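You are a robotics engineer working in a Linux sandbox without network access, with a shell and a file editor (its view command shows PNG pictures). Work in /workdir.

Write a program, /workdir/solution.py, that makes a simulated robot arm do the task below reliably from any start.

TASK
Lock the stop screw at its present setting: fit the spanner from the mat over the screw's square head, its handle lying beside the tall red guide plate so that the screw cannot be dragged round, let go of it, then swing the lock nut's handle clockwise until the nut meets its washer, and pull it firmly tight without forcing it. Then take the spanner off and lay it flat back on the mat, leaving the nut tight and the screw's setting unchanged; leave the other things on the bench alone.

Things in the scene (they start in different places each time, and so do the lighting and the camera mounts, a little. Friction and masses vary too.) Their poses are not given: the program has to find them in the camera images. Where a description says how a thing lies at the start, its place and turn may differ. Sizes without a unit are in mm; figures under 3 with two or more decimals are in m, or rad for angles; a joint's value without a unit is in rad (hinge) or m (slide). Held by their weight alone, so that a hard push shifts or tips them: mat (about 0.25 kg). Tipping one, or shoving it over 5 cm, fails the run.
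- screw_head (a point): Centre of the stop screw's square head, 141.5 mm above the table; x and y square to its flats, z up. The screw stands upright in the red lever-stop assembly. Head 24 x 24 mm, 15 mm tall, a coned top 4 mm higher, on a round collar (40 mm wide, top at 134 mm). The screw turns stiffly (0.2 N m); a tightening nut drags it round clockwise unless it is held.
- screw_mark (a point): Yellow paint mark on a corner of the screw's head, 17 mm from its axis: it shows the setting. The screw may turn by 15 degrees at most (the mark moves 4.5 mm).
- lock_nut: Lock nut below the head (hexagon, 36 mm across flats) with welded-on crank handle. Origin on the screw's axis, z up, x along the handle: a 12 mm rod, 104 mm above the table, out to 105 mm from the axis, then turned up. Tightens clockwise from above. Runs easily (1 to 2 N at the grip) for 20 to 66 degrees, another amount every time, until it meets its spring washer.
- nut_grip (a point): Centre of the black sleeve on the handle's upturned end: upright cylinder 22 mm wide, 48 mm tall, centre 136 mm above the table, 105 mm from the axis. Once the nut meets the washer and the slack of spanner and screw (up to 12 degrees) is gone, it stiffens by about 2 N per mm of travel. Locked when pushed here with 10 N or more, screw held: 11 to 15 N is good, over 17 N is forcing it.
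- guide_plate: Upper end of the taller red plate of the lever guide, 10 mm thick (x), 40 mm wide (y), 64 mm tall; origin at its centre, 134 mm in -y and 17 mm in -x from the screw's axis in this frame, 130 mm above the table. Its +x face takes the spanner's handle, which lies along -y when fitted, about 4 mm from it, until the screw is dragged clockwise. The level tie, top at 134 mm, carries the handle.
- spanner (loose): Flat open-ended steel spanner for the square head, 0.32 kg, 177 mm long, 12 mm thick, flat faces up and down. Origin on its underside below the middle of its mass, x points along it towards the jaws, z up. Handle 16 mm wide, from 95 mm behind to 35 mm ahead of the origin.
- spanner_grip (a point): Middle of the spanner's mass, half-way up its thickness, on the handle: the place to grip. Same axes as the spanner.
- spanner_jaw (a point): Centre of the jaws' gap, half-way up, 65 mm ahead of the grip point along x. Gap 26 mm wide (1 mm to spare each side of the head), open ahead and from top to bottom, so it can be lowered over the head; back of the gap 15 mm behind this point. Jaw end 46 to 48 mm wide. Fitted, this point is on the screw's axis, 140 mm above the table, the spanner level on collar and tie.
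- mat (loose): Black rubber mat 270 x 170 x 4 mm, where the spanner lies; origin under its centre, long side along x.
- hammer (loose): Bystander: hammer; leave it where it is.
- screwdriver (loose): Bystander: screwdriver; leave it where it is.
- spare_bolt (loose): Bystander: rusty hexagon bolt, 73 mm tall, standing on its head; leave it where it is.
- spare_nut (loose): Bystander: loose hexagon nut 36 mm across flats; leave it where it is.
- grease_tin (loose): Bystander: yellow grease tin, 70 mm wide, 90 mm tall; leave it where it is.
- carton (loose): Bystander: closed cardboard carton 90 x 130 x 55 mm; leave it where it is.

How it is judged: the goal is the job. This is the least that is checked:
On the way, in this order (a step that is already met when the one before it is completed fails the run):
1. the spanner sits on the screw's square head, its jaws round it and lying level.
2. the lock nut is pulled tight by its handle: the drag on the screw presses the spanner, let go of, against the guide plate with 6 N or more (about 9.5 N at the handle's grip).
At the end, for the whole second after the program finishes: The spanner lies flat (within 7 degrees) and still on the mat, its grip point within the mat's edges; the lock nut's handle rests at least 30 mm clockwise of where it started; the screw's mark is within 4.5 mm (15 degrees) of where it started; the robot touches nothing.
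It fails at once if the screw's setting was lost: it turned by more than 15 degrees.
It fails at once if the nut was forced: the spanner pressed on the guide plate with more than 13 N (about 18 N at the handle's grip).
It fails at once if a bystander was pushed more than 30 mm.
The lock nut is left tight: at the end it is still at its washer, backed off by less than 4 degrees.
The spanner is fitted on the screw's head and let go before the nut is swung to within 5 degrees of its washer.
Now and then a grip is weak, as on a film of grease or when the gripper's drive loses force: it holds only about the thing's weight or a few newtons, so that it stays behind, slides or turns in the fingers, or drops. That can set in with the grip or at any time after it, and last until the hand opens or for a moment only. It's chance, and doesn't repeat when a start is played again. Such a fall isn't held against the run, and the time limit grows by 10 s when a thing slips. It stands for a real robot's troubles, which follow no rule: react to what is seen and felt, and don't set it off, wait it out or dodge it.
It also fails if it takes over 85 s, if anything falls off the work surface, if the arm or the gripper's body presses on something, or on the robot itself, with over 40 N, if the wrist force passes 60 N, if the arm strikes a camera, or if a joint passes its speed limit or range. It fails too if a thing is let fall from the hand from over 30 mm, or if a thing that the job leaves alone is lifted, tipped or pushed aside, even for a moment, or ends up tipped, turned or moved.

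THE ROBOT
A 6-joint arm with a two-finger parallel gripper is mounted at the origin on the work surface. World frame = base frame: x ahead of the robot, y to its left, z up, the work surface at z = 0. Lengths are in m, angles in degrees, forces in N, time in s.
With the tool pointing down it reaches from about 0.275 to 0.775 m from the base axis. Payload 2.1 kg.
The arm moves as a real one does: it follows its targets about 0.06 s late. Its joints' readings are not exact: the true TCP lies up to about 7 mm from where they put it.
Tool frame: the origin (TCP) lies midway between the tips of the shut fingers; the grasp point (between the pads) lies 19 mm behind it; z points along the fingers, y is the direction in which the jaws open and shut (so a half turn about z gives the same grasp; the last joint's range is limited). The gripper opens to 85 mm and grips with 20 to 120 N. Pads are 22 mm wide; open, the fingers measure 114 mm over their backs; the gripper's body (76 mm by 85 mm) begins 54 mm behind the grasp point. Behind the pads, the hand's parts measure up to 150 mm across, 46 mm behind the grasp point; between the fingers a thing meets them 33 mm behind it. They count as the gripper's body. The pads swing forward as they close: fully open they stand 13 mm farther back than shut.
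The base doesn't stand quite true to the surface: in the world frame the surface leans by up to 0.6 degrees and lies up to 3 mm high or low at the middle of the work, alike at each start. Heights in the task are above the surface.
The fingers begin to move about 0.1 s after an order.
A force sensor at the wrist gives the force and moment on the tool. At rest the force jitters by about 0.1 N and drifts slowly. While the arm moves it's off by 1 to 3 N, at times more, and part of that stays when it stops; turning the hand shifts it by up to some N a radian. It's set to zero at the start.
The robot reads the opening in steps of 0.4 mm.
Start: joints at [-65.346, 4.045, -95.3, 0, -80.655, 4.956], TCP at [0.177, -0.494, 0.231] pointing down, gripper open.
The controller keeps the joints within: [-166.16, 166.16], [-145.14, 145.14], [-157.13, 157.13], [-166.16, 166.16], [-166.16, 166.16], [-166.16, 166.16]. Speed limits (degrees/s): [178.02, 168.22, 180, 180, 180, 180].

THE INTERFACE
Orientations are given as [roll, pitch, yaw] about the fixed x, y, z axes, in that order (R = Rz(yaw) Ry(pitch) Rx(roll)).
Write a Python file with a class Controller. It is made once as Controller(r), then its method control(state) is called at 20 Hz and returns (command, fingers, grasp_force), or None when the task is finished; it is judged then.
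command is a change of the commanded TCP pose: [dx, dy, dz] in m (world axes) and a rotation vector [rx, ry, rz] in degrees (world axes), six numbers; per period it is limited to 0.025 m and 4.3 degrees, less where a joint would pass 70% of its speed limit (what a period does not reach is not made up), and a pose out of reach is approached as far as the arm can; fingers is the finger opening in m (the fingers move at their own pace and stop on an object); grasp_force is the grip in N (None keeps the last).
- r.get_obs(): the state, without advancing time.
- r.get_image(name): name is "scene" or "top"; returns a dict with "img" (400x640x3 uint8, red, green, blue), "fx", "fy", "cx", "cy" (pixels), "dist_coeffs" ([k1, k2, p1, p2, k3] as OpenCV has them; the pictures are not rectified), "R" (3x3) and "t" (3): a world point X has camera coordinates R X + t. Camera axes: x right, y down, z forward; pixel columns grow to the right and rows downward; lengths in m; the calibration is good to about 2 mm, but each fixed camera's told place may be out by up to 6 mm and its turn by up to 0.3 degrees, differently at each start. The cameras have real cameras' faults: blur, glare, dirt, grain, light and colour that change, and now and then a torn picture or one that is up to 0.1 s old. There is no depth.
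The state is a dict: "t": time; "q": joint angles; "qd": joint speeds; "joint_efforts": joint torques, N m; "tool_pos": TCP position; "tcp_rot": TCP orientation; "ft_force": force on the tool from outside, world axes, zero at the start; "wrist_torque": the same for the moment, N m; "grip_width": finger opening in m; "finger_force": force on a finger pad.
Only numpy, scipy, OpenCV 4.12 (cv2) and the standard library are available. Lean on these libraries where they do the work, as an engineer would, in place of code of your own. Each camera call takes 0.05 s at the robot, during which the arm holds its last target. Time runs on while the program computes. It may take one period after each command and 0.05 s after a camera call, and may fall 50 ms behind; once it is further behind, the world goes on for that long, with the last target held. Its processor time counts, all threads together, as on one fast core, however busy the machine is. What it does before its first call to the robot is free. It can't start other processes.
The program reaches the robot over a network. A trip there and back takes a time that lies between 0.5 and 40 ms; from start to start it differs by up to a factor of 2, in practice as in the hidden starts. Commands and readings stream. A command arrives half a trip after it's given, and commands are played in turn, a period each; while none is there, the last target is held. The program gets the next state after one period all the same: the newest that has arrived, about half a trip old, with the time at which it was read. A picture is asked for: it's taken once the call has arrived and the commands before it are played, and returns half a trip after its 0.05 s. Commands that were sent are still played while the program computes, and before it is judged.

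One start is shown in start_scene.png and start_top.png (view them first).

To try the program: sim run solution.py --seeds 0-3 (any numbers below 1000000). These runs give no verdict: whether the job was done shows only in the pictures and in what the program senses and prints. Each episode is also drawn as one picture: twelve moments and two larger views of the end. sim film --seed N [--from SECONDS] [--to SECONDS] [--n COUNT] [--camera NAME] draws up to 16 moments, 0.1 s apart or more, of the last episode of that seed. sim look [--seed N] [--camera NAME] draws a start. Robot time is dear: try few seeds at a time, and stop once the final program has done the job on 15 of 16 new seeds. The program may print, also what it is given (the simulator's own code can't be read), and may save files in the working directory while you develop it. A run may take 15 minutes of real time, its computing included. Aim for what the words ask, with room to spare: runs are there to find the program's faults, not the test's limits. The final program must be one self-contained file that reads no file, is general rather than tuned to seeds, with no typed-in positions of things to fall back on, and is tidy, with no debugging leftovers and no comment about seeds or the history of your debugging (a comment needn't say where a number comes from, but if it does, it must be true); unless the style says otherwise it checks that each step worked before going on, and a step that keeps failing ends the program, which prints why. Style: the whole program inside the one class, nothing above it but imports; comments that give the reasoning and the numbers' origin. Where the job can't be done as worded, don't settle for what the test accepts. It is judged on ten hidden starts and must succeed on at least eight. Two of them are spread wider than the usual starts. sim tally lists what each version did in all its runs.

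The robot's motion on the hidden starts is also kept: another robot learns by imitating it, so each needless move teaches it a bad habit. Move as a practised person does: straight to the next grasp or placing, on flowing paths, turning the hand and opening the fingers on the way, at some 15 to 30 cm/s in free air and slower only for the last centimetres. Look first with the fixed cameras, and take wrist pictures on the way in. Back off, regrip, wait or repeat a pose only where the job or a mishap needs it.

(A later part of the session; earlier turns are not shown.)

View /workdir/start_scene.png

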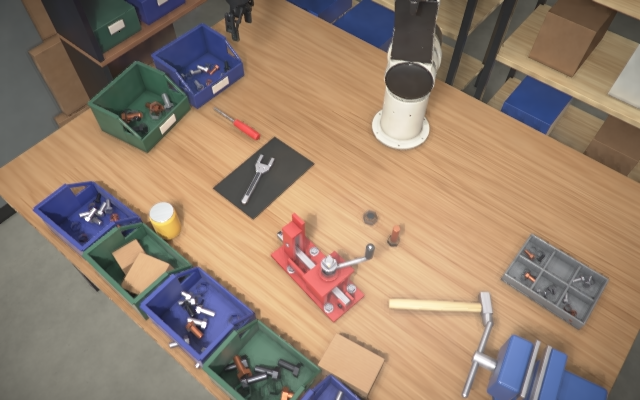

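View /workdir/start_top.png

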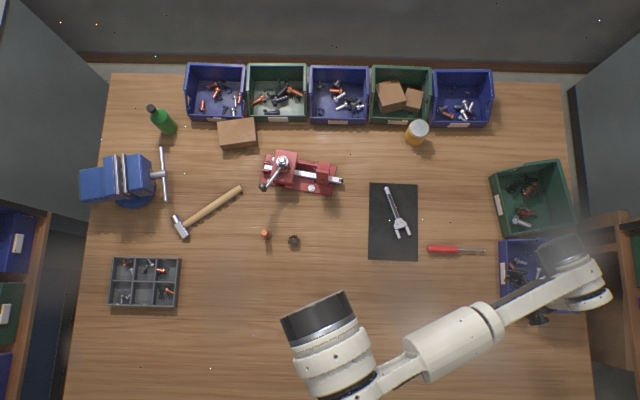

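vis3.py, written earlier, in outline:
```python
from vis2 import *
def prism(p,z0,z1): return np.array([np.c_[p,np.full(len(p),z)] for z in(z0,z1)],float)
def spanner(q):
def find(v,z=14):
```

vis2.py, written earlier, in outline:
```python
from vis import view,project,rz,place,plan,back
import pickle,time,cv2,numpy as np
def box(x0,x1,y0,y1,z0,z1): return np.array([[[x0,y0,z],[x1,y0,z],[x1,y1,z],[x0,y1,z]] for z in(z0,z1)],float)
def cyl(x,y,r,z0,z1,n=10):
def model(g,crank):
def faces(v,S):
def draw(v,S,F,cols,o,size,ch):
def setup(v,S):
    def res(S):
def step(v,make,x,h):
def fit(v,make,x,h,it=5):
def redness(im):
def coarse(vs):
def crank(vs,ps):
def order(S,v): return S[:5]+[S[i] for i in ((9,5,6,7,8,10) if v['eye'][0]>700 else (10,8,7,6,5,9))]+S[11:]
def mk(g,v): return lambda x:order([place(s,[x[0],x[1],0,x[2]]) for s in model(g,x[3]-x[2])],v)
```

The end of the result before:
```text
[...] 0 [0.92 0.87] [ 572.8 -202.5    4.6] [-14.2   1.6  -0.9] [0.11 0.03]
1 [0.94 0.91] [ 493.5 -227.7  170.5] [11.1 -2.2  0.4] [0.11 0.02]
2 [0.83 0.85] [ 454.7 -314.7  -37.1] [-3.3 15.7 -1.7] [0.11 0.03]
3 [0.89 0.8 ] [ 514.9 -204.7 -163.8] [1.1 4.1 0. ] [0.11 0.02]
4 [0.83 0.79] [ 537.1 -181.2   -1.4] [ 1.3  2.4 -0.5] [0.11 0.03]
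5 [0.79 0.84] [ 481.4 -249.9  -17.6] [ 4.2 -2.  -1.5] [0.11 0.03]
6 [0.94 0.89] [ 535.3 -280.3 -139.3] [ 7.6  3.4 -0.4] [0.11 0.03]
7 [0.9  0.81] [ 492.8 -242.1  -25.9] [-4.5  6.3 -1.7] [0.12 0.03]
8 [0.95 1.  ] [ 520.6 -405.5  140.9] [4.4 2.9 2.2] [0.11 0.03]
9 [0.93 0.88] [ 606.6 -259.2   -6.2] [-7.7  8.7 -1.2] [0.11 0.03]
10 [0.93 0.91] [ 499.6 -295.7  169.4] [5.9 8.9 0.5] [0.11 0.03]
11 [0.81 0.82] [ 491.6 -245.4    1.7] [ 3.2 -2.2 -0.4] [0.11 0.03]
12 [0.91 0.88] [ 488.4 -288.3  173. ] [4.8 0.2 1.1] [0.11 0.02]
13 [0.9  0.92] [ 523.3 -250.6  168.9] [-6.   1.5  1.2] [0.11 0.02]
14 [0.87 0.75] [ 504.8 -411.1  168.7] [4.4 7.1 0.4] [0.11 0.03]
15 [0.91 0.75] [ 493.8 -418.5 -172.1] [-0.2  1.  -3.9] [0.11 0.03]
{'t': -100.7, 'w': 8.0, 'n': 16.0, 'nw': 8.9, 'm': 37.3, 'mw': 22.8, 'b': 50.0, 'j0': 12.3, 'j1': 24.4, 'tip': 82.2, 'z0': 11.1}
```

```bash
cd /workdir; mkdir -p logs; cat > probe.py <<'E'
import sys,os,pickle,time
sys.path.insert(0,'/workdir')
import numpy as np,cv2
from scipy.interpolate import BSpline
from vis3 import *
G.update({'bx': 56.0, 'by0': -172.2, 'by1': 83.3, 'bz': 10.8, 'rx': 52.9, 'ry': 36.9, 'rz': 88.4, 'rt': 7.3, 'tx': 19.8, 'ox': 40.7, 'oy0': -99.0, 'oy1': 47.4, 'orr': 12.4, 'oz': 16.7, 'lx': 8.2, 'ly0': -190.9, 'ly1': 73.7, 'lz': 32.8, 'ribx0': 13.2, 'ribx1': 29.4, 'riby': -112.2, 'ribz': 39.4, 'gx0': 34.6, 'gx1': 49.9, 'gy': 33.9, 'kz': 164.4, 'kr': 10.2, 'col': 19.8, 'colz': 129.9, 'rodz': 106.2, 'rodw': 4.6, 'k0': 112.9})
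Q.update({'t': -100, 'w': 8.0, 'n': 16.0, 'nw': 8.9, 'm': 37.3, 'mw': 22.8, 'b': 50.0, 'j0': 12.3, 'j1': 24.4, 'tip': 82.2, 'z0': 11})
class Controller:
    def __init__(s,r):
        s.r=r;s.g=s.job();s.log=[];s.pics=[];s.tag='';s.w=85;s.f=80;s.info={}
    def control(s,st):
        s.st=st;s.F=st['ft_force']
        if not s.log:s.p=np.r_[st['tool_pos']*1000,st['tcp_rot'][2]]
        t=next(s.g,None)
        s.log.append(dict(st,cmd=s.p.copy(),tag=s.tag))
        if t is None:
            fn='/workdir/logs/%d.pkl'%time.time_ns();pickle.dump((s.log,s.pics,s.info),open(fn,'wb'));print('FILE',fn);return None
        d=t-s.p;s.p=t.copy()
        return [*(d[:3]/1000),0,0,d[3]],s.w/1000,s.f
    def look(s,n,k):
        sh=[s.r.get_image(n) for i in range(k)];s.pics.append((s.tag,n,sh,s.st));v=view(sh);v['img8']=v['img'].astype(np.uint8);return v
    def move(s,*pts,v0=0,v1=0):
        c=np.array([s.p,*pts]);k=min(2,len(c)-1)
        P=BSpline(np.r_[[0]*k,np.linspace(0,1,len(c)-k+1),[1]*k],c,k)(np.linspace(0,1,200))
        L=np.r_[0,np.cumsum(np.linalg.norm(np.diff(P,axis=0)*[1,1,1,3.4],axis=1))];u=0;v=v0
        while u<L[-1]:
            v=min(v+45,280,np.sqrt(v1**2+1400*(L[-1]-u)+35**2/4)-0);u+=v*.05
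            yield np.array([np.interp(u,L,x) for x in P.T])
    def wait(s,n):
        for i in range(n):yield s.p
    def job(s):
        vs=[s.look(n,3) for n in('top','scene')]
        tot,ps=coarse(vs);c=crank(vs,ps);A=[fit(v,mk(G,v),np.r_[p,c[0]],H) for v,p in zip(vs,ps)]
        S=[fit(v,mks(Q),find(v)[1],H[:3]) for v in vs];s.info.update(A=A,S=S);print(A,S)
        a=np.mean(A,0);sp=np.mean(S,0);flip=180*round(sp[2]/180);y=sp[2]-flip
        s.w=45;s.tag='go'
        yield from s.move([*sp[:2],150,y],[*sp[:2],14,y],v1=20)
        s.tag='touch';F0=s.F
        for i in range(30):
            yield s.p-[0,0,1,0]
            if i<3:F0=s.F
            if s.F[2]-F0[2]>3:break
        yield from s.wait(6)
        zt=s.p[2];s.tag='up'
        for i in range(11):yield s.p+[0,0,.5,0]
        s.w=0;s.tag='close';yield from s.wait(14)
        z0=s.p[2]-4;s.info['z0']=z0
        yf=a[2]+90-(180 if flip else 0)
        g=place(np.array([0,-65,0.]),[a[0],a[1],0,a[2]]);s.tag='carry'
        yield from s.move([*sp[:2],220,y],[*g[:2],220,yf],[*g[:2],z0+175,yf])
        s.tag='h175';yield from s.wait(6);s.look('scene',2);s.look('top',1);yield from s.wait(2)
        yield from s.move([*g[:2],z0+200,yf])
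        s.tag='h200';yield from s.wait(4);s.look('scene',2);s.look('top',1)
E
cat > run.sh <<'E'
#!/bin/bash
sim run $1 --seeds $2 | awk '/^seed/{s=$2;sub(":","",s)} /FILE/{system("mv "$2" logs/s"s".pkl");next} {print}'
E
chmod +x run.sh; ./run.sh probe.py 0-2
```

```text
seed 0: ran (10.45 s, 0.43 s of it while the program computed)
  peaks (forces smoothed over 0.04 s; joint_speed as a share of its limit): {'wrist_N': 28.9, 'joint_speed': 0.21}
  printed:
    [array([593.38968895, 208.44682934,  13.27121088, 123.05755712]), array([582.74983387, 209.63629685,  13.15645032, 124.53331916])] [array([ 573.26550375, -202.09282947,    4.73762856]), array([ 561.46209461, -200.43286491,    4.4459197 ])]
seed 1: ran (9.42 s, 0.41 s of it while the program computed)
  peaks (forces smoothed over 0.04 s; joint_speed as a share of its limit): {'wrist_N': 25.76, 'joint_speed': 0.39}
  printed:
    [array([483.94798665, 195.89303721,  13.15421764, 153.58177447]), array([496.47468671, 191.76296764,  13.04753588, 154.47955538])] [array([ 491.03675838, -227.05154742,  170.41793259]), array([ 503.75858077, -229.69037983,  170.64234555])]
seed 2: ran (9.16 s, 0.44 s of it while the program computed)
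  peaks (forces smoothed over 0.04 s; joint_speed as a share of its limit): {'wrist_N': 32.77, 'joint_speed': 0.27}
  printed:
    [array([554.00492439, -12.31527732, -21.69945468, 120.18515926]), array([550.33055734,  -2.1027986 , -21.75436127, 121.06686927])] [array([ 455.27240425, -314.61689545,  -37.19270285]), array([ 452.34355343, -299.62311467,  -38.37948686])]
seed 0 drawn, picture: /workdir/pics/film_19_0.png
seed 1 drawn, picture: /workdir/pics/film_19_1.png
seed 2 drawn, picture: /workdir/pics/film_19_2.png
3 run
```

```bash
cd /workdir; cat > show.py <<'E'
import pickle,sys,numpy as np
np.set_printoptions(suppress=True,linewidth=200,precision=2,floatmode='fixed')
log=pickle.load(open(f'logs/s{sys.argv[1]}.pkl','rb'))[0]
t0,t1=float(sys.argv[2]),float(sys.argv[3]);k=int(sys.argv[4]) if len(sys.argv)>4 else 1
for l in log[::k]:
    if t0<=l['t']<=t1:print('%.2f %-6s'%(l['t'],l['tag']),l['cmd'],l['tool_pos']*1000-l['cmd'][:3],'F',l['ft_force'],'M',l['wrist_torque'],'w %.1f f %.1f'%(l['grip_width']*1000,l['finger_force']))
E
python3 show.py 0 0 11; python3 - <<'E'
from vis2 import *
T=[]
for s in range(3):
    log,pics,info=pickle.load(open(f'logs/s{s}.pkl','rb'));r=[]
    for tag,n,sh,st in pics[2:5]:
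        v=view(sh);u=project(v,st['tool_pos']*1000).round().astype(int)-(60,55)
        r.append(cv2.resize(v['img'][u[1]:u[1]+110,u[0]:u[0]+120].astype(np.uint8),None,fx=5,fy=5,interpolation=cv2.INTER_CUBIC))
    T.append(np.hstack(r))
cv2.imwrite('a.png',np.vstack(T)[...,::-1])
E
```

View /workdir/a.png

```text
0.00 go     [ 176.92 -494.10  231.05  -70.30] [0.00 0.00 0.00] F [0.00 0.00 0.00] M [-0.00 -0.00  0.00] w 85.4 f 0.0
0.79 go     [ 178.49 -492.92  230.72  -70.00] [-1.51 -1.15  0.35] F [-0.45 -0.20 -0.06] M [-0.02  0.03  0.00] w 85.4 f 0.0
0.84 go     [ 181.65 -490.55  230.06  -69.39] [-3.69 -2.79  0.91] F [-0.80 -0.67  0.30] M [-0.04  0.04 -0.01] w 85.4 f 0.0
0.89 go     [ 186.39 -487.00  229.06  -68.48] [-5.74 -4.37  1.24] F [-1.16 -0.96 -0.23] M [-0.02  0.06 -0.02] w 79.9 f 0.0
0.94 go     [ 192.70 -482.27  227.71  -67.27] [-7.50 -5.61  1.47] F [-1.41 -1.09 -0.38] M [-0.03  0.06 -0.01] w 73.3 f 0.0
0.99 go     [ 200.58 -476.35  226.00  -65.76] [-9.04 -6.69  1.76] F [-1.26 -0.14 -0.24] M [-0.02  0.07  0.00] w 66.3 f 0.0
1.04 go     [ 210.04 -469.26  223.91  -63.95] [-10.52  -7.81   2.24] F [-1.18  0.08  0.43] M [-0.01  0.07 -0.01] w 59.0 f 0.0
1.09 go     [ 219.85 -461.90  221.70  -62.07] [-10.94  -8.17   2.57] F [-1.56 -0.07  0.03] M [-0.01  0.06 -0.02] w 51.6 f 0.0
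1.14 go     [ 229.65 -454.55  219.43  -60.19] [-10.61  -7.92   2.76] F [-1.25  0.61  0.05] M [ 0.00  0.04 -0.00] w 45.4 f 0.0
1.19 go     [ 239.44 -447.21  217.12  -58.31] [-10.20  -7.65   2.96] F [-1.42  0.12 -0.09] M [0.01 0.07 0.00] w 45.0 f 0.0
1.24 go     [ 249.23 -439.87  214.75  -56.43] [-9.90 -7.48  3.15] F [-2.47  0.68 -0.13] M [0.00 0.07 0.01] w 45.0 f 0.0
1.29 go     [ 259.01 -432.53  212.32  -54.56] [-9.77 -7.39  3.26] F [-2.99 -0.17 -0.05] M [ 0.01  0.08 -0.00] w 45.0 f 0.0
1.34 go     [ 268.78 -425.20  209.83  -52.68] [-9.73 -7.36  3.35] F [-3.00  0.53 -1.00] M [0.01 0.09 0.02] w 45.0 f 0.0
1.39 go     [ 278.54 -417.88  207.29  -50.81] [-9.74 -7.33  3.40] F [-2.90  0.73 -0.29] M [0.02 0.10 0.01] w 45.0 f 0.0
1.44 go     [ 288.30 -410.56  204.68  -48.94] [-9.73 -7.30  3.46] F [-3.13 -0.74 -0.20] M [-0.00  0.11  0.01] w 45.0 f 0.0
1.49 go     [ 298.04 -403.25  202.00  -47.07] [-9.73 -7.28  3.58] F [-3.19  0.46 -0.11] M [-0.02  0.12  0.01] w 45.0 f 0.0
1.54 go     [ 307.78 -395.95  199.25  -45.20] [-9.72 -7.31  3.98] F [-4.06  0.65  0.00] M [0.00 0.14 0.00] w 45.0 f 0.0
1.59 go     [ 317.51 -388.66  196.42  -43.33] [-9.65 -7.33  4.38] F [-4.32  0.49  0.40] M [-0.01  0.16  0.01] w 45.0 f 0.0
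1.64 go     [ 327.22 -381.37  193.52  -41.47] [-9.59 -7.34  4.64] F [-3.99 -0.13  1.20] M [-0.01  0.15  0.01] w 45.0 f 0.0
1.69 go     [ 336.92 -374.10  190.53  -39.61] [-9.60 -7.31  4.75] F [-4.57 -0.60 -0.35] M [-0.02  0.16  0.03] w 45.0 f 0.0
1.74 go     [ 346.61 -366.83  187.45  -37.75] [-9.59 -7.29  4.83] F [-4.70 -0.13  0.11] M [-0.03  0.18  0.03] w 45.0 f 0.0
1.79 go     [ 356.28 -359.58  184.28  -35.90] [-9.58 -7.25  4.91] F [-5.90 -0.18 -0.37] M [-0.04  0.19  0.01] w 45.0 f 0.0
1.84 go     [ 365.93 -352.34  181.01  -34.05] [-9.69 -7.11  4.83] F [-5.10 -0.68 -0.04] M [-0.02  0.19  0.04] w 45.0 f 0.0
1.89 go     [ 375.57 -345.11  177.64  -32.20] [-9.98 -6.84  4.54] F [-4.92 -0.63  0.11] M [-0.02  0.20  0.04] w 45.0 f 0.0
1.94 go     [ 385.19 -337.90  174.15  -30.35] [-10.15  -6.69   4.42] F [-5.08 -0.92 -0.32] M [-0.02  0.22  0.02] w 45.0 f 0.0
1.99 go     [ 394.78 -330.70  170.54  -28.51] [-10.15  -6.65   4.52] F [-6.04 -0.66  0.11] M [-0.03  0.21  0.03] w 45.0 f 0.0
2.04 go     [ 404.35 -323.52  166.81  -26.68] [-10.11  -6.65   4.72] F [-5.74 -0.97 -0.15] M [-0.03  0.22  0.04] w 45.0 f 0.0
2.09 go     [ 413.89 -316.37  162.93  -24.85] [-10.07  -6.64   4.89] F [-6.62 -1.20 -0.05] M [-0.04  0.24  0.03] w 45.0 f 0.0
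2.14 go     [ 423.40 -309.23  158.90  -23.02] [-10.04  -6.60   5.06] F [-7.55 -0.83  0.19] M [-0.04  0.24  0.04] w 45.0 f 0.0
2.19 go     [ 432.88 -302.13  154.71  -21.20] [-10.02  -6.57   5.25] F [-7.67 -1.53 -0.18] M [-0.06  0.26  0.06] w 45.0 f 0.0
2.24 go     [ 442.31 -295.05  150.33  -19.40] [-9.99 -6.53  5.45] F [-7.15 -2.27  0.18] M [-0.05  0.27  0.05] w 45.0 f 0.0
2.29 go     [ 451.70 -288.02  145.76  -17.60] [-9.96 -6.49  5.66] F [-7.07 -1.55  0.34] M [-0.06  0.26  0.06] w 45.0 f 0.0
2.34 go     [ 461.03 -281.02  140.98  -15.81] [-9.90 -6.45  5.92] F [-7.50 -1.57  0.01] M [-0.07  0.28  0.06] w 45.0 f 0.0
2.39 go     [ 470.30 -274.06  135.96  -14.03] [-9.84 -6.38  6.19] F [-8.32 -2.80 -0.31] M [-0.09  0.27  0.05] w 45.0 f 0.0
2.44 go     [ 479.49 -267.17  130.67  -12.26] [-9.80 -6.33  6.45] F [-8.22 -1.85 -0.58] M [-0.08  0.28  0.05] w 45.0 f 0.0
2.49 go     [ 488.59 -260.34  125.08  -10.52] [-9.67 -6.25  6.80] F [-9.13 -2.67 -0.31] M [-0.10  0.28  0.07] w 45.0 f 0.0
2.54 go     [ 497.59 -253.59  119.16   -8.79] [-9.57 -6.16  7.17] F [-9.70 -3.12  0.27] M [-0.09  0.30  0.08] w 45.0 f 0.0
2.59 go     [ 506.46 -246.94  112.85   -7.09] [-9.42 -6.05  7.61] F [-9.35 -3.32  0.21] M [-0.11  0.30  0.07] w 45.0 f 0.0
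2.64 go     [ 515.16 -240.42  106.11   -5.42] [-9.24 -5.91  8.09] F [-8.88 -3.42 -0.08] M [-0.11  0.30  0.05] w 45.0 f 0.0
2.69 go     [ 523.65 -234.05   98.86   -3.79] [-8.99 -5.74  8.67] F [-9.35 -3.50 -0.01] M [-0.12  0.30  0.07] w 45.0 f 0.0
2.74 go     [ 531.87 -227.88   91.01   -2.22] [-8.66 -5.52  9.35] F [-8.76 -2.88 -0.87] M [-0.12  0.29  0.09] w 45.0 f 0.0
2.79 go     [ 539.73 -221.98   82.47   -0.71] [-8.26 -5.23 10.12] F [-8.90 -3.67 -0.49] M [-0.14  0.32  0.08] w 45.0 f 0.0
2.84 go     [ 547.11 -216.45   73.10    0.71] [-7.67 -4.81 11.04] F [-9.38 -4.23  0.47] M [-0.14  0.31  0.06] w 45.0 f 0.0
2.89 go     [ 553.81 -211.43   62.77    1.99] [-6.88 -4.25 12.10] F [-9.34 -5.05  0.82] M [-0.15  0.30  0.06] w 45.0 f 0.0
2.94 go     [ 559.46 -207.19   51.59    3.08] [-5.70 -3.37 13.06] F [-8.66 -3.78  0.20] M [-0.14  0.28  0.08] w 45.0 f 0.0
2.99 go     [ 563.33 -204.29   41.07    3.82] [-3.85 -1.85 12.49] F [-9.17 -5.27  0.21] M [-0.13  0.28  0.08] w 45.0 f 0.0
3.04 go     [ 565.67 -202.53   31.67    4.27] [-2.36 -0.22 10.59] F [-9.22 -4.37  0.34] M [-0.12  0.29  0.08] w 45.0 f 0.0
3.09 go     [ 566.84 -201.65   23.83    4.49] [-1.52  1.05  8.07] F [-9.16 -3.46 -0.43] M [-0.14  0.31  0.08] w 45.0 f 0.0
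3.14 go     [ 567.28 -201.32   17.84    4.58] [-1.10  1.69  5.51] F [-9.75 -4.48 -1.05] M [-0.14  0.34  0.08] w 45.0 f 0.0
3.19 touch  [ 567.36 -201.26   14.00    4.59] [-0.56  1.59  3.36] F [-9.82 -5.37 -0.72] M [-0.18  0.34  0.07] w 45.0 f 0.0
3.24 touch  [ 567.36 -201.26   13.00    4.59] [-0.26  1.29  0.79] F [-9.58 -4.94 -0.83] M [-0.17  0.32  0.08] w 45.0 f 0.0
3.29 touch  [ 567.36 -201.26   12.00    4.59] [-0.23  0.89  0.58] F [-10.03  -4.84  -0.54] M [-0.17  0.36  0.10] w 45.0 f 0.0
3.34 touch  [ 567.36 -201.26   11.00    4.59] [0.23 0.40 1.56] F [-9.91 -5.03 -0.13] M [-0.18  0.33  0.08] w 45.0 f 0.0
3.39 touch  [ 567.36 -201.26   10.00    4.59] [0.72 0.00 2.55] F [-9.98 -4.95  0.17] M [-0.18  0.33  0.09] w 45.0 f 0.0
3.44 touch  [ 567.36 -201.26    9.00    4.59] [ 1.07 -0.26  3.23] F [-9.86 -4.89  0.31] M [-0.16  0.33  0.07] w 45.0 f 0.0
3.49 touch  [ 567.36 -201.26    8.00    4.59] [ 1.12 -0.36  3.33] F [-9.85 -4.67  0.09] M [-0.17  0.35  0.08] w 45.0 f 0.0
3.54 touch  [ 567.36 -201.26    7.00    4.59] [ 0.94 -0.35  3.02] F [-9.77 -4.89 -0.29] M [-0.17  0.34  0.09] w 45.0 f 0.0
3.59 touch  [ 567.36 -201.26    6.00    4.59] [ 0.67 -0.30  2.54] F [-10.02  -4.67  -0.02] M [-0.17  0.34  0.07] w 45.0 f 0.0
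3.64 touch  [ 567.36 -201.26    5.00    4.59] [ 0.44 -0.24  2.11] F [-10.07  -4.98  -0.45] M [-0.16  0.34  0.09] w 45.0 f 0.0
3.69 touch  [ 567.36 -201.26    4.00    4.59] [ 0.29 -0.22  1.79] F [-9.89 -5.00 -0.07] M [-0.18  0.34  0.08] w 45.0 f 0.0
3.74 touch  [ 567.36 -201.26    3.00    4.59] [ 0.20 -0.19  1.58] F [-9.95 -5.00 -0.10] M [-0.19  0.35  0.09] w 45.0 f 0.0
3.79 touch  [ 567.36 -201.26    2.00    4.59] [ 0.17 -0.18  1.48] F [-9.82 -5.00  0.03] M [-0.17  0.34  0.09] w 45.0 f 0.0
3.84 touch  [ 567.36 -201.26    1.00    4.59] [ 0.14 -0.18  1.42] F [-9.73 -4.87  0.07] M [-0.17  0.33  0.09] w 45.0 f 0.0
3.89 touch  [ 567.36 -201.26    0.00    4.59] [ 0.18 -0.29  1.96] F [-14.90  -0.28  29.85] M [ 0.25  1.24 -0.02] w 45.0 f 15.0
3.94 touch  [ 567.36 -201.26    0.00    4.59] [ 0.22 -0.31  1.99] F [-18.02   0.58  27.09] M [ 0.42  1.82 -0.02] w 45.0 f 13.6
3.99 touch  [ 567.36 -201.26    0.00    4.59] [ 0.22 -0.32  2.00] F [-17.97   0.58  27.18] M [ 0.42  1.85 -0.01] w 45.0 f 13.6
4.04 touch  [ 567.36 -201.26    0.00    4.59] [ 0.22 -0.31  1.99] F [-17.96   0.55  27.25] M [ 0.43  1.83 -0.01] w 45.0 f 13.6
4.09 touch  [ 567.36 -201.26    0.00    4.59] [ 0.22 -0.31  1.99] F [-18.04   0.57  27.20] M [ 0.43  1.83 -0.01] w 45.0 f 13.6
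4.14 touch  [ 567.36 -201.26    0.00    4.59] [ 0.22 -0.32  1.99] F [-18.11   0.43  27.18] M [ 0.40  1.85 -0.02] w 45.0 f 13.6
4.19 up     [ 567.36 -201.26    0.00    4.59] [ 0.23 -0.30  2.00] F [-18.10   0.46  27.21] M [ 0.42  1.83 -0.01] w 45.0 f 13.6
4.24 up     [ 567.36 -201.26    0.50    4.59] [ 0.21 -0.31  1.49] F [-18.07   0.50  27.33] M [0.42 1.84 0.02] w 45.0 f 13.6
4.29 up     [ 567.36 -201.26    1.00    4.59] [ 0.21 -0.29  1.03] F [-16.62  -0.18  21.57] M [ 0.30  1.56 -0.02] w 45.0 f 10.8
4.34 up     [ 567.36 -201.26    1.50    4.59] [ 0.21 -0.30  0.57] F [-15.23  -1.24  14.83] M [ 0.15  1.32 -0.05] w 45.0 f 7.4
4.39 up     [ 567.36 -201.26    2.00    4.59] [ 0.19 -0.29  0.13] F [-13.52  -1.57   9.94] M [0.22 1.01 0.01] w 45.0 f 5.0
4.44 up     [ 567.36 -201.26    2.50    4.59] [ 0.16 -0.26 -0.30] F [-11.71  -1.88   4.46] M [0.30 0.68 0.05] w 45.0 f 2.2
4.49 up     [ 567.36 -201.26    3.00    4.59] [ 0.16 -0.29 -0.75] F [-9.91 -4.76 -0.07] M [-0.16  0.32  0.08] w 45.0 f 0.1
4.54 up     [ 567.36 -201.26    3.50    4.59] [ 0.07 -0.28 -1.08] F [-9.80 -4.81 -0.18] M [-0.18  0.33  0.08] w 45.0 f 0.0
4.59 up     [ 567.36 -201.26    4.00    4.59] [-0.13 -0.21 -1.19] F [-9.75 -4.86 -0.28] M [-0.17  0.35  0.07] w 45.0 f 0.0
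4.64 up     [ 567.36 -201.26    4.50    4.59] [-0.19 -0.21 -1.12] F [-9.69 -4.90 -0.10] M [-0.18  0.33  0.08] w 45.0 f 0.0
4.69 up     [ 567.36 -201.26    5.00    4.59] [-0.21 -0.19 -0.99] F [-10.00  -5.05  -0.04] M [-0.16  0.35  0.07] w 45.0 f 0.0
4.74 close  [ 567.36 -201.26    5.50    4.59] [-0.23 -0.20 -0.85] F [-9.87 -4.98 -0.02] M [-0.16  0.32  0.09] w 45.0 f 0.0
4.79 close  [ 567.36 -201.26    5.50    4.59] [-0.23 -0.19 -0.29] F [-9.94 -4.96 -0.05] M [-0.16  0.34  0.09] w 45.0 f 0.0
4.84 close  [ 567.36 -201.26    5.50    4.59] [-0.14 -0.22  0.03] F [-9.84 -4.82  0.03] M [-0.16  0.34  0.07] w 45.0 f 0.0
4.89 close  [ 567.36 -201.26    5.50    4.59] [-0.14 -0.21  0.07] F [-9.78 -4.90 -0.36] M [-0.15  0.33  0.08] w 39.2 f 0.0
4.94 close  [ 567.36 -201.26    5.50    4.59] [-0.18 -0.21  0.07] F [-9.80 -4.88 -0.18] M [-0.18  0.31  0.08] w 31.8 f 0.0
4.99 close  [ 567.36 -201.26    5.50    4.59] [-0.11 -0.57  0.24] F [-9.01 -8.10  1.80] M [-0.73  0.25  0.09] w 24.4 f 1.3
5.04 close  [ 567.36 -201.26    5.50    4.59] [-0.03 -0.84  0.40] F [ -9.52 -11.38   3.55] M [-1.22  0.25  0.09] w 16.7 f 2.4
5.09 close  [ 567.36 -201.26    5.50    4.59] [-0.00 -0.81  0.78] F [-11.00  -6.53   0.27] M [-0.54  0.55  0.08] w 13.6 f 78.2
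5.14 close  [ 567.36 -201.26    5.50    4.59] [ 0.01 -0.79  0.78] F [-11.05  -7.06  -0.16] M [-0.62  0.54  0.10] w 13.6 f 78.2
5.19 close  [ 567.36 -201.26    5.50    4.59] [ 0.02 -0.78  0.79] F [-11.04  -7.33  -0.00] M [-0.63  0.55  0.11] w 13.6 f 78.2
5.24 close  [ 567.36 -201.26    5.50    4.59] [ 0.03 -0.75  0.79] F [-10.86  -7.39   0.30] M [-0.70  0.52  0.10] w 13.6 f 78.2
5.29 close  [ 567.36 -201.26    5.50    4.59] [-0.00 -0.73  0.76] F [-10.83  -7.50   0.46] M [-0.71  0.51  0.09] w 13.6 f 78.3
5.34 close  [ 567.36 -201.26    5.50    4.59] [ 0.02 -0.72  0.76] F [-10.77  -7.67   0.64] M [-0.75  0.49  0.10] w 13.6 f 78.3
5.39 close  [ 567.36 -201.26    5.50    4.59] [ 0.01 -0.71  0.75] F [-10.84  -7.72   0.73] M [-0.76  0.49  0.07] w 13.6 f 78.3
5.44 carry  [ 567.36 -201.26    5.50    4.59] [ 0.02 -0.71  0.76] F [-10.91  -7.78   0.97] M [-0.79  0.48  0.07] w 13.6 f 78.3
5.49 carry  [ 567.36 -201.25    7.75    4.59] [ 0.01 -0.68 -1.48] F [-9.30 -7.73 -0.42] M [-0.71  0.25  0.09] w 13.6 f 78.2
5.54 carry  [ 567.37 -201.21   12.25    4.61] [-0.67 -0.04 -5.42] F [-9.48 -4.76 -4.54] M [-0.17  0.29  0.07] w 13.6 f 78.2
5.59 carry  [ 567.38 -201.08   19.00    4.64] [-1.91  0.41 -9.43] F [-10.49  -4.53  -5.13] M [-0.18  0.40  0.08] w 13.6 f 78.2
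5.64 carry  [ 567.42 -200.76   27.98    4.74] [ -2.57   0.47 -12.58] F [-10.73  -4.86  -5.55] M [-0.19  0.40  0.09] w 13.6 f 78.2
5.69 carry  [ 567.48 -200.10   39.20    4.92] [ -2.39   0.08 -14.61] F [-9.69 -4.90 -4.23] M [-0.19  0.36  0.09] w 13.6 f 78.2
5.74 carry  [ 567.61 -198.90   52.59    5.26] [ -1.92  -0.65 -16.24] F [-9.42 -5.69 -4.03] M [-0.21  0.36  0.08] w 13.6 f 78.2
5.79 carry  [ 567.78 -197.16   66.38    5.76] [ -1.60  -1.44 -16.37] F [-9.72 -6.16 -3.68] M [-0.22  0.36  0.10] w 13.6 f 78.2
5.84 carry  [ 568.02 -194.86   80.00    6.41] [ -1.18  -2.24 -15.39] F [-9.51 -5.97 -4.04] M [-0.23  0.37  0.10] w 13.6 f 78.3
5.89 carry  [ 568.32 -191.94   93.40    7.24] [ -0.76  -3.04 -14.19] F [-9.90 -6.48 -2.62] M [-0.23  0.34  0.09] w 13.6 f 78.3
5.94 carry  [ 568.68 -188.37  106.48    8.25] [ -0.57  -3.83 -13.28] F [-9.18 -5.56 -2.82] M [-0.23  0.34  0.09] w 13.6 f 78.3
5.99 carry  [ 569.12 -184.11  119.15    9.47] [ -0.58  -4.60 -12.63] F [-9.21 -5.29 -2.98] M [-0.24  0.36  0.09] w 13.6 f 78.3
6.04 carry  [ 569.63 -179.14  131.31   10.88] [ -0.66  -5.37 -12.05] F [-9.53 -6.18 -2.98] M [-0.24  0.39  0.09] w 13.6 f 78.3
6.09 carry  [ 570.21 -173.46  142.85   12.49] [ -0.76  -6.16 -11.41] F [-9.90 -5.78 -3.38] M [-0.23  0.36  0.08] w 13.6 f 78.3
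6.14 carry  [ 570.87 -167.08  153.65   14.31] [ -0.81  -6.91 -10.63] F [-10.93  -6.26  -3.10] M [-0.26  0.38  0.09] w 13.6 f 78.3
6.19 carry  [ 571.59 -160.04  163.63   16.31] [-0.85 -7.61 -9.72] F [-10.65  -7.28  -2.97] M [-0.28  0.37  0.11] w 13.6 f 78.3
6.24 carry  [ 572.37 -152.41  172.73   18.47] [-0.89 -8.24 -8.73] F [-11.16  -7.25  -2.83] M [-0.27  0.38  0.11] w 13.6 f 78.3
6.29 carry  [ 573.20 -144.27  180.91   20.79] [-0.92 -8.77 -7.72] F [-11.44  -8.21  -2.65] M [-0.29  0.37  0.12] w 13.6 f 78.3
6.34 carry  [ 574.08 -135.68  188.16   23.23] [-0.95 -9.21 -6.71] F [-11.17  -7.97  -2.77] M [-0.26  0.38  0.11] w 13.6 f 78.3
6.39 carry  [ 575.00 -126.74  194.52   25.77] [-0.98 -9.54 -5.72] F [-10.79  -8.11  -3.34] M [-0.31  0.39  0.11] w 13.6 f 78.3
6.44 carry  [ 575.95 -117.51  200.01   28.39] [-1.01 -9.78 -4.82] F [-11.15  -8.30  -3.68] M [-0.30  0.35  0.12] w 13.6 f 78.3
6.49 carry  [ 576.92 -108.05  204.70   31.08] [-1.05 -9.98 -4.00] F [-11.59  -8.66  -4.07] M [-0.31  0.39  0.13] w 13.6 f 78.3
6.54 carry  [577.90 -98.41 208.64  33.82] [ -1.09 -10.11  -3.22] F [-11.47  -9.91  -3.19] M [-0.33  0.38  0.11] w 13.6 f 78.3
6.59 carry  [578.90 -88.65 211.89  36.60] [ -1.12 -10.20  -2.53] F [-11.08  -9.92  -3.88] M [-0.36  0.37  0.11] w 13.6 f 78.3
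6.64 carry  [579.92 -78.79 214.51  39.40] [ -1.16 -10.26  -1.90] F [-10.37 -10.26  -3.17] M [-0.38  0.38  0.12] w 13.6 f 78.3
6.69 carry  [580.93 -68.86 216.57  42.22] [ -1.19 -10.31  -1.34] F [ -9.20 -10.33  -2.84] M [-0.37  0.37  0.13] w 13.6 f 78.3
6.74 carry  [581.96 -58.88 218.10  45.06] [ -1.22 -10.34  -0.82] F [-10.53 -11.03  -3.02] M [-0.40  0.38  0.13] w 13.6 f 78.3
6.79 carry  [582.98 -48.86 219.15  47.90] [ -1.25 -10.35  -0.34] F [-10.50 -11.67  -3.59] M [-0.41  0.37  0.13] w 13.6 f 78.3
6.84 carry  [584.01 -38.83 219.77  50.75] [ -1.27 -10.36   0.11] F [ -9.75 -12.07  -2.81] M [-0.42  0.36  0.14] w 13.6 f 78.3
6.89 carry  [585.04 -28.79 220.00  53.61] [ -1.29 -10.36   0.72] F [-10.06 -12.41  -2.52] M [-0.43  0.35  0.15] w 13.6 f 78.3
6.94 carry  [586.07 -18.75 219.97  56.46] [ -1.25 -10.35   1.38] F [-10.00 -12.29  -2.95] M [-0.47  0.35  0.15] w 13.6 f 78.3
6.99 carry  [587.10  -8.71 219.86  59.31] [ -1.25 -10.34   1.72] F [ -9.52 -13.11  -3.04] M [-0.46  0.33  0.15] w 13.6 f 78.3
7.04 carry  [588.13   1.33 219.67  62.17] [ -1.28 -10.33   1.85] F [ -9.59 -13.73  -3.13] M [-0.48  0.33  0.16] w 13.6 f 78.3
7.09 carry  [589.15  11.36 219.37  65.02] [ -1.32 -10.34   1.89] F [ -9.74 -13.37  -3.01] M [-0.49  0.34  0.13] w 13.6 f 78.3
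7.14 carry  [590.18  21.40 218.98  67.87] [ -1.35 -10.34   1.96] F [ -9.31 -13.64  -2.45] M [-0.48  0.31  0.16] w 13.6 f 78.3
7.19 carry  [591.21  31.43 218.46  70.72] [ -1.39 -10.34   2.05] F [ -8.93 -14.15  -2.72] M [-0.52  0.31  0.15] w 13.6 f 78.3
7.24 carry  [592.24  41.46 217.80  73.57] [ -1.46 -10.35   2.20] F [ -8.42 -14.35  -4.17] M [-0.53  0.28  0.17] w 13.6 f 78.3
7.29 carry  [593.27  51.49 216.99  76.42] [ -1.58 -10.36   2.37] F [ -8.72 -15.25  -3.85] M [-0.54  0.28  0.14] w 13.6 f 78.3
7.34 carry  [594.29  61.50 216.00  79.27] [ -1.74 -10.39   2.59] F [ -7.01 -15.86  -3.32] M [-0.55  0.28  0.18] w 13.6 f 78.3
7.39 carry  [595.32  71.51 214.80  82.11] [ -1.77 -10.38   2.82] F [ -7.99 -15.37  -2.21] M [-0.55  0.26  0.17] w 13.6 f 78.3
7.44 carry  [596.34  81.49 213.33  84.95] [ -1.74 -10.37   3.12] F [ -7.78 -15.04  -3.73] M [-0.57  0.23  0.17] w 13.6 f 78.3
7.49 carry  [597.36  91.45 211.56  87.78] [ -1.72 -10.35   3.50] F [ -7.06 -15.96  -2.67] M [-0.57  0.23  0.17] w 13.6 f 78.3
7.54 carry  [598.38 101.37 209.37  90.60] [ -1.71 -10.31   3.93] F [ -6.31 -16.04  -3.66] M [-0.59  0.20  0.16] w 13.6 f 78.3
7.59 carry  [599.39 111.22 206.66  93.40] [ -1.68 -10.22   4.51] F [ -6.16 -16.78  -3.58] M [-0.59  0.21  0.19] w 13.6 f 78.3
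7.64 carry  [600.38 120.94 203.18  96.16] [ -1.61 -10.08   5.39] F [ -6.08 -17.28  -3.50] M [-0.60  0.20  0.18] w 13.6 f 78.3
7.69 carry  [601.27 129.61 198.99  98.62] [-1.45 -9.04  6.24] F [ -6.00 -16.51  -2.78] M [-0.58  0.18  0.16] w 13.6 f 78.3
7.74 carry  [601.99 136.61 194.18 100.61] [-1.24 -7.06  6.90] F [ -5.23 -16.13  -3.02] M [-0.53  0.14  0.17] w 13.6 f 78.3
7.79 carry  [602.51 141.73 188.75 102.07] [-1.07 -4.65  7.37] F [ -4.55 -15.93  -2.93] M [-0.51  0.16  0.18] w 13.6 f 78.3
7.84 carry  [602.82 144.68 183.11 102.90] [-0.74 -1.99  7.65] F [ -4.19 -16.09  -2.99] M [-0.48  0.15  0.17] w 13.6 f 78.3
7.89 carry  [602.92 145.68 178.36 103.19] [-0.24  0.44  6.90] F [ -3.71 -15.72  -3.24] M [-0.48  0.10  0.18] w 13.6 f 78.3
7.94 h175   [602.93 145.76 176.50 103.21] [-0.33  1.36  3.45] F [ -4.24 -16.34  -4.32] M [-0.53  0.10  0.18] w 13.6 f 78.2
7.99 h175   [602.93 145.76 176.50 103.21] [-0.92  0.94  0.13] F [ -4.96 -17.56  -5.14] M [-0.60  0.17  0.16] w 13.6 f 78.2
8.04 h175   [602.93 145.76 176.50 103.21] [-1.01  0.35 -0.54] F [ -4.63 -17.39  -3.73] M [-0.64  0.15  0.17] w 13.6 f 78.2
8.09 h175   [602.93 145.76 176.50 103.21] [-0.70 -0.14 -0.37] F [ -4.19 -17.38  -3.28] M [-0.62  0.13  0.16] w 13.6 f 78.3
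8.14 h175   [602.93 145.76 176.50 103.21] [-0.51 -0.42 -0.14] F [ -4.38 -17.56  -3.41] M [-0.62  0.13  0.18] w 13.6 f 78.3
8.19 h175   [602.93 145.76 176.50 103.21] [-0.34 -0.53  0.07] F [ -4.26 -17.34  -3.41] M [-0.62  0.13  0.18] w 13.6 f 78.3
8.24 h175   [602.93 145.76 176.50 103.21] [-0.21 -0.51  0.23] F [ -4.30 -17.43  -3.38] M [-0.61  0.16  0.17] w 13.6 f 78.3
8.44 h175   [602.93 145.76 176.50 103.21] [ 0.05 -0.53  0.45] F [ -4.46 -17.43  -3.53] M [-0.62  0.16  0.18] w 13.6 f 78.3
8.49 h175   [602.93 145.76 176.50 103.21] [ 0.09 -0.53  0.47] F [ -4.27 -17.49  -3.55] M [-0.63  0.14  0.15] w 13.6 f 78.3
8.54 h175   [602.93 145.76 178.75 103.21] [ 0.18 -0.50 -1.63] F [ -4.20 -17.43  -4.33] M [-0.60  0.13  0.16] w 13.6 f 78.2
8.59 h175   [602.93 145.76 183.25 103.21] [ 0.03 -0.56 -4.71] F [ -4.20 -17.49  -5.25] M [-0.62  0.14  0.18] w 13.6 f 78.2
8.64 h175   [602.93 145.76 190.00 103.21] [-0.40 -0.69 -7.71] F [ -4.56 -18.37  -5.47] M [-0.63  0.17  0.18] w 13.6 f 78.2
8.69 h175   [602.93 145.76 196.40 103.21] [-0.33 -0.69 -7.72] F [ -4.66 -17.80  -4.43] M [-0.63  0.17  0.16] w 13.6 f 78.2
8.74 h175   [602.93 145.76 200.72 103.21] [ 0.32 -0.49 -4.60] F [ -3.79 -17.48  -2.70] M [-0.62  0.15  0.15] w 13.6 f 78.3
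8.79 h200   [602.93 145.76 201.50 103.21] [ 1.18 -0.27  0.61] F [ -3.71 -17.46  -1.69] M [-0.60  0.12  0.19] w 13.6 f 78.3
8.84 h200   [602.93 145.76 201.50 103.21] [ 1.65 -0.15  3.11] F [ -4.05 -17.30  -2.19] M [-0.60  0.10  0.17] w 13.6 f 78.3
8.89 h200   [602.93 145.76 201.50 103.21] [ 1.39 -0.22  3.01] F [ -4.30 -17.59  -3.37] M [-0.61  0.13  0.18] w 13.6 f 78.3
8.94 h200   [602.93 145.76 201.50 103.21] [ 1.01 -0.35  2.37] F [ -4.47 -17.64  -3.68] M [-0.61  0.15  0.18] w 13.6 f 78.3
8.99 h200   [602.93 145.76 201.50 103.21] [ 0.69 -0.46  1.65] F [ -4.44 -17.70  -3.46] M [-0.65  0.16  0.18] w 13.6 f 78.3
```

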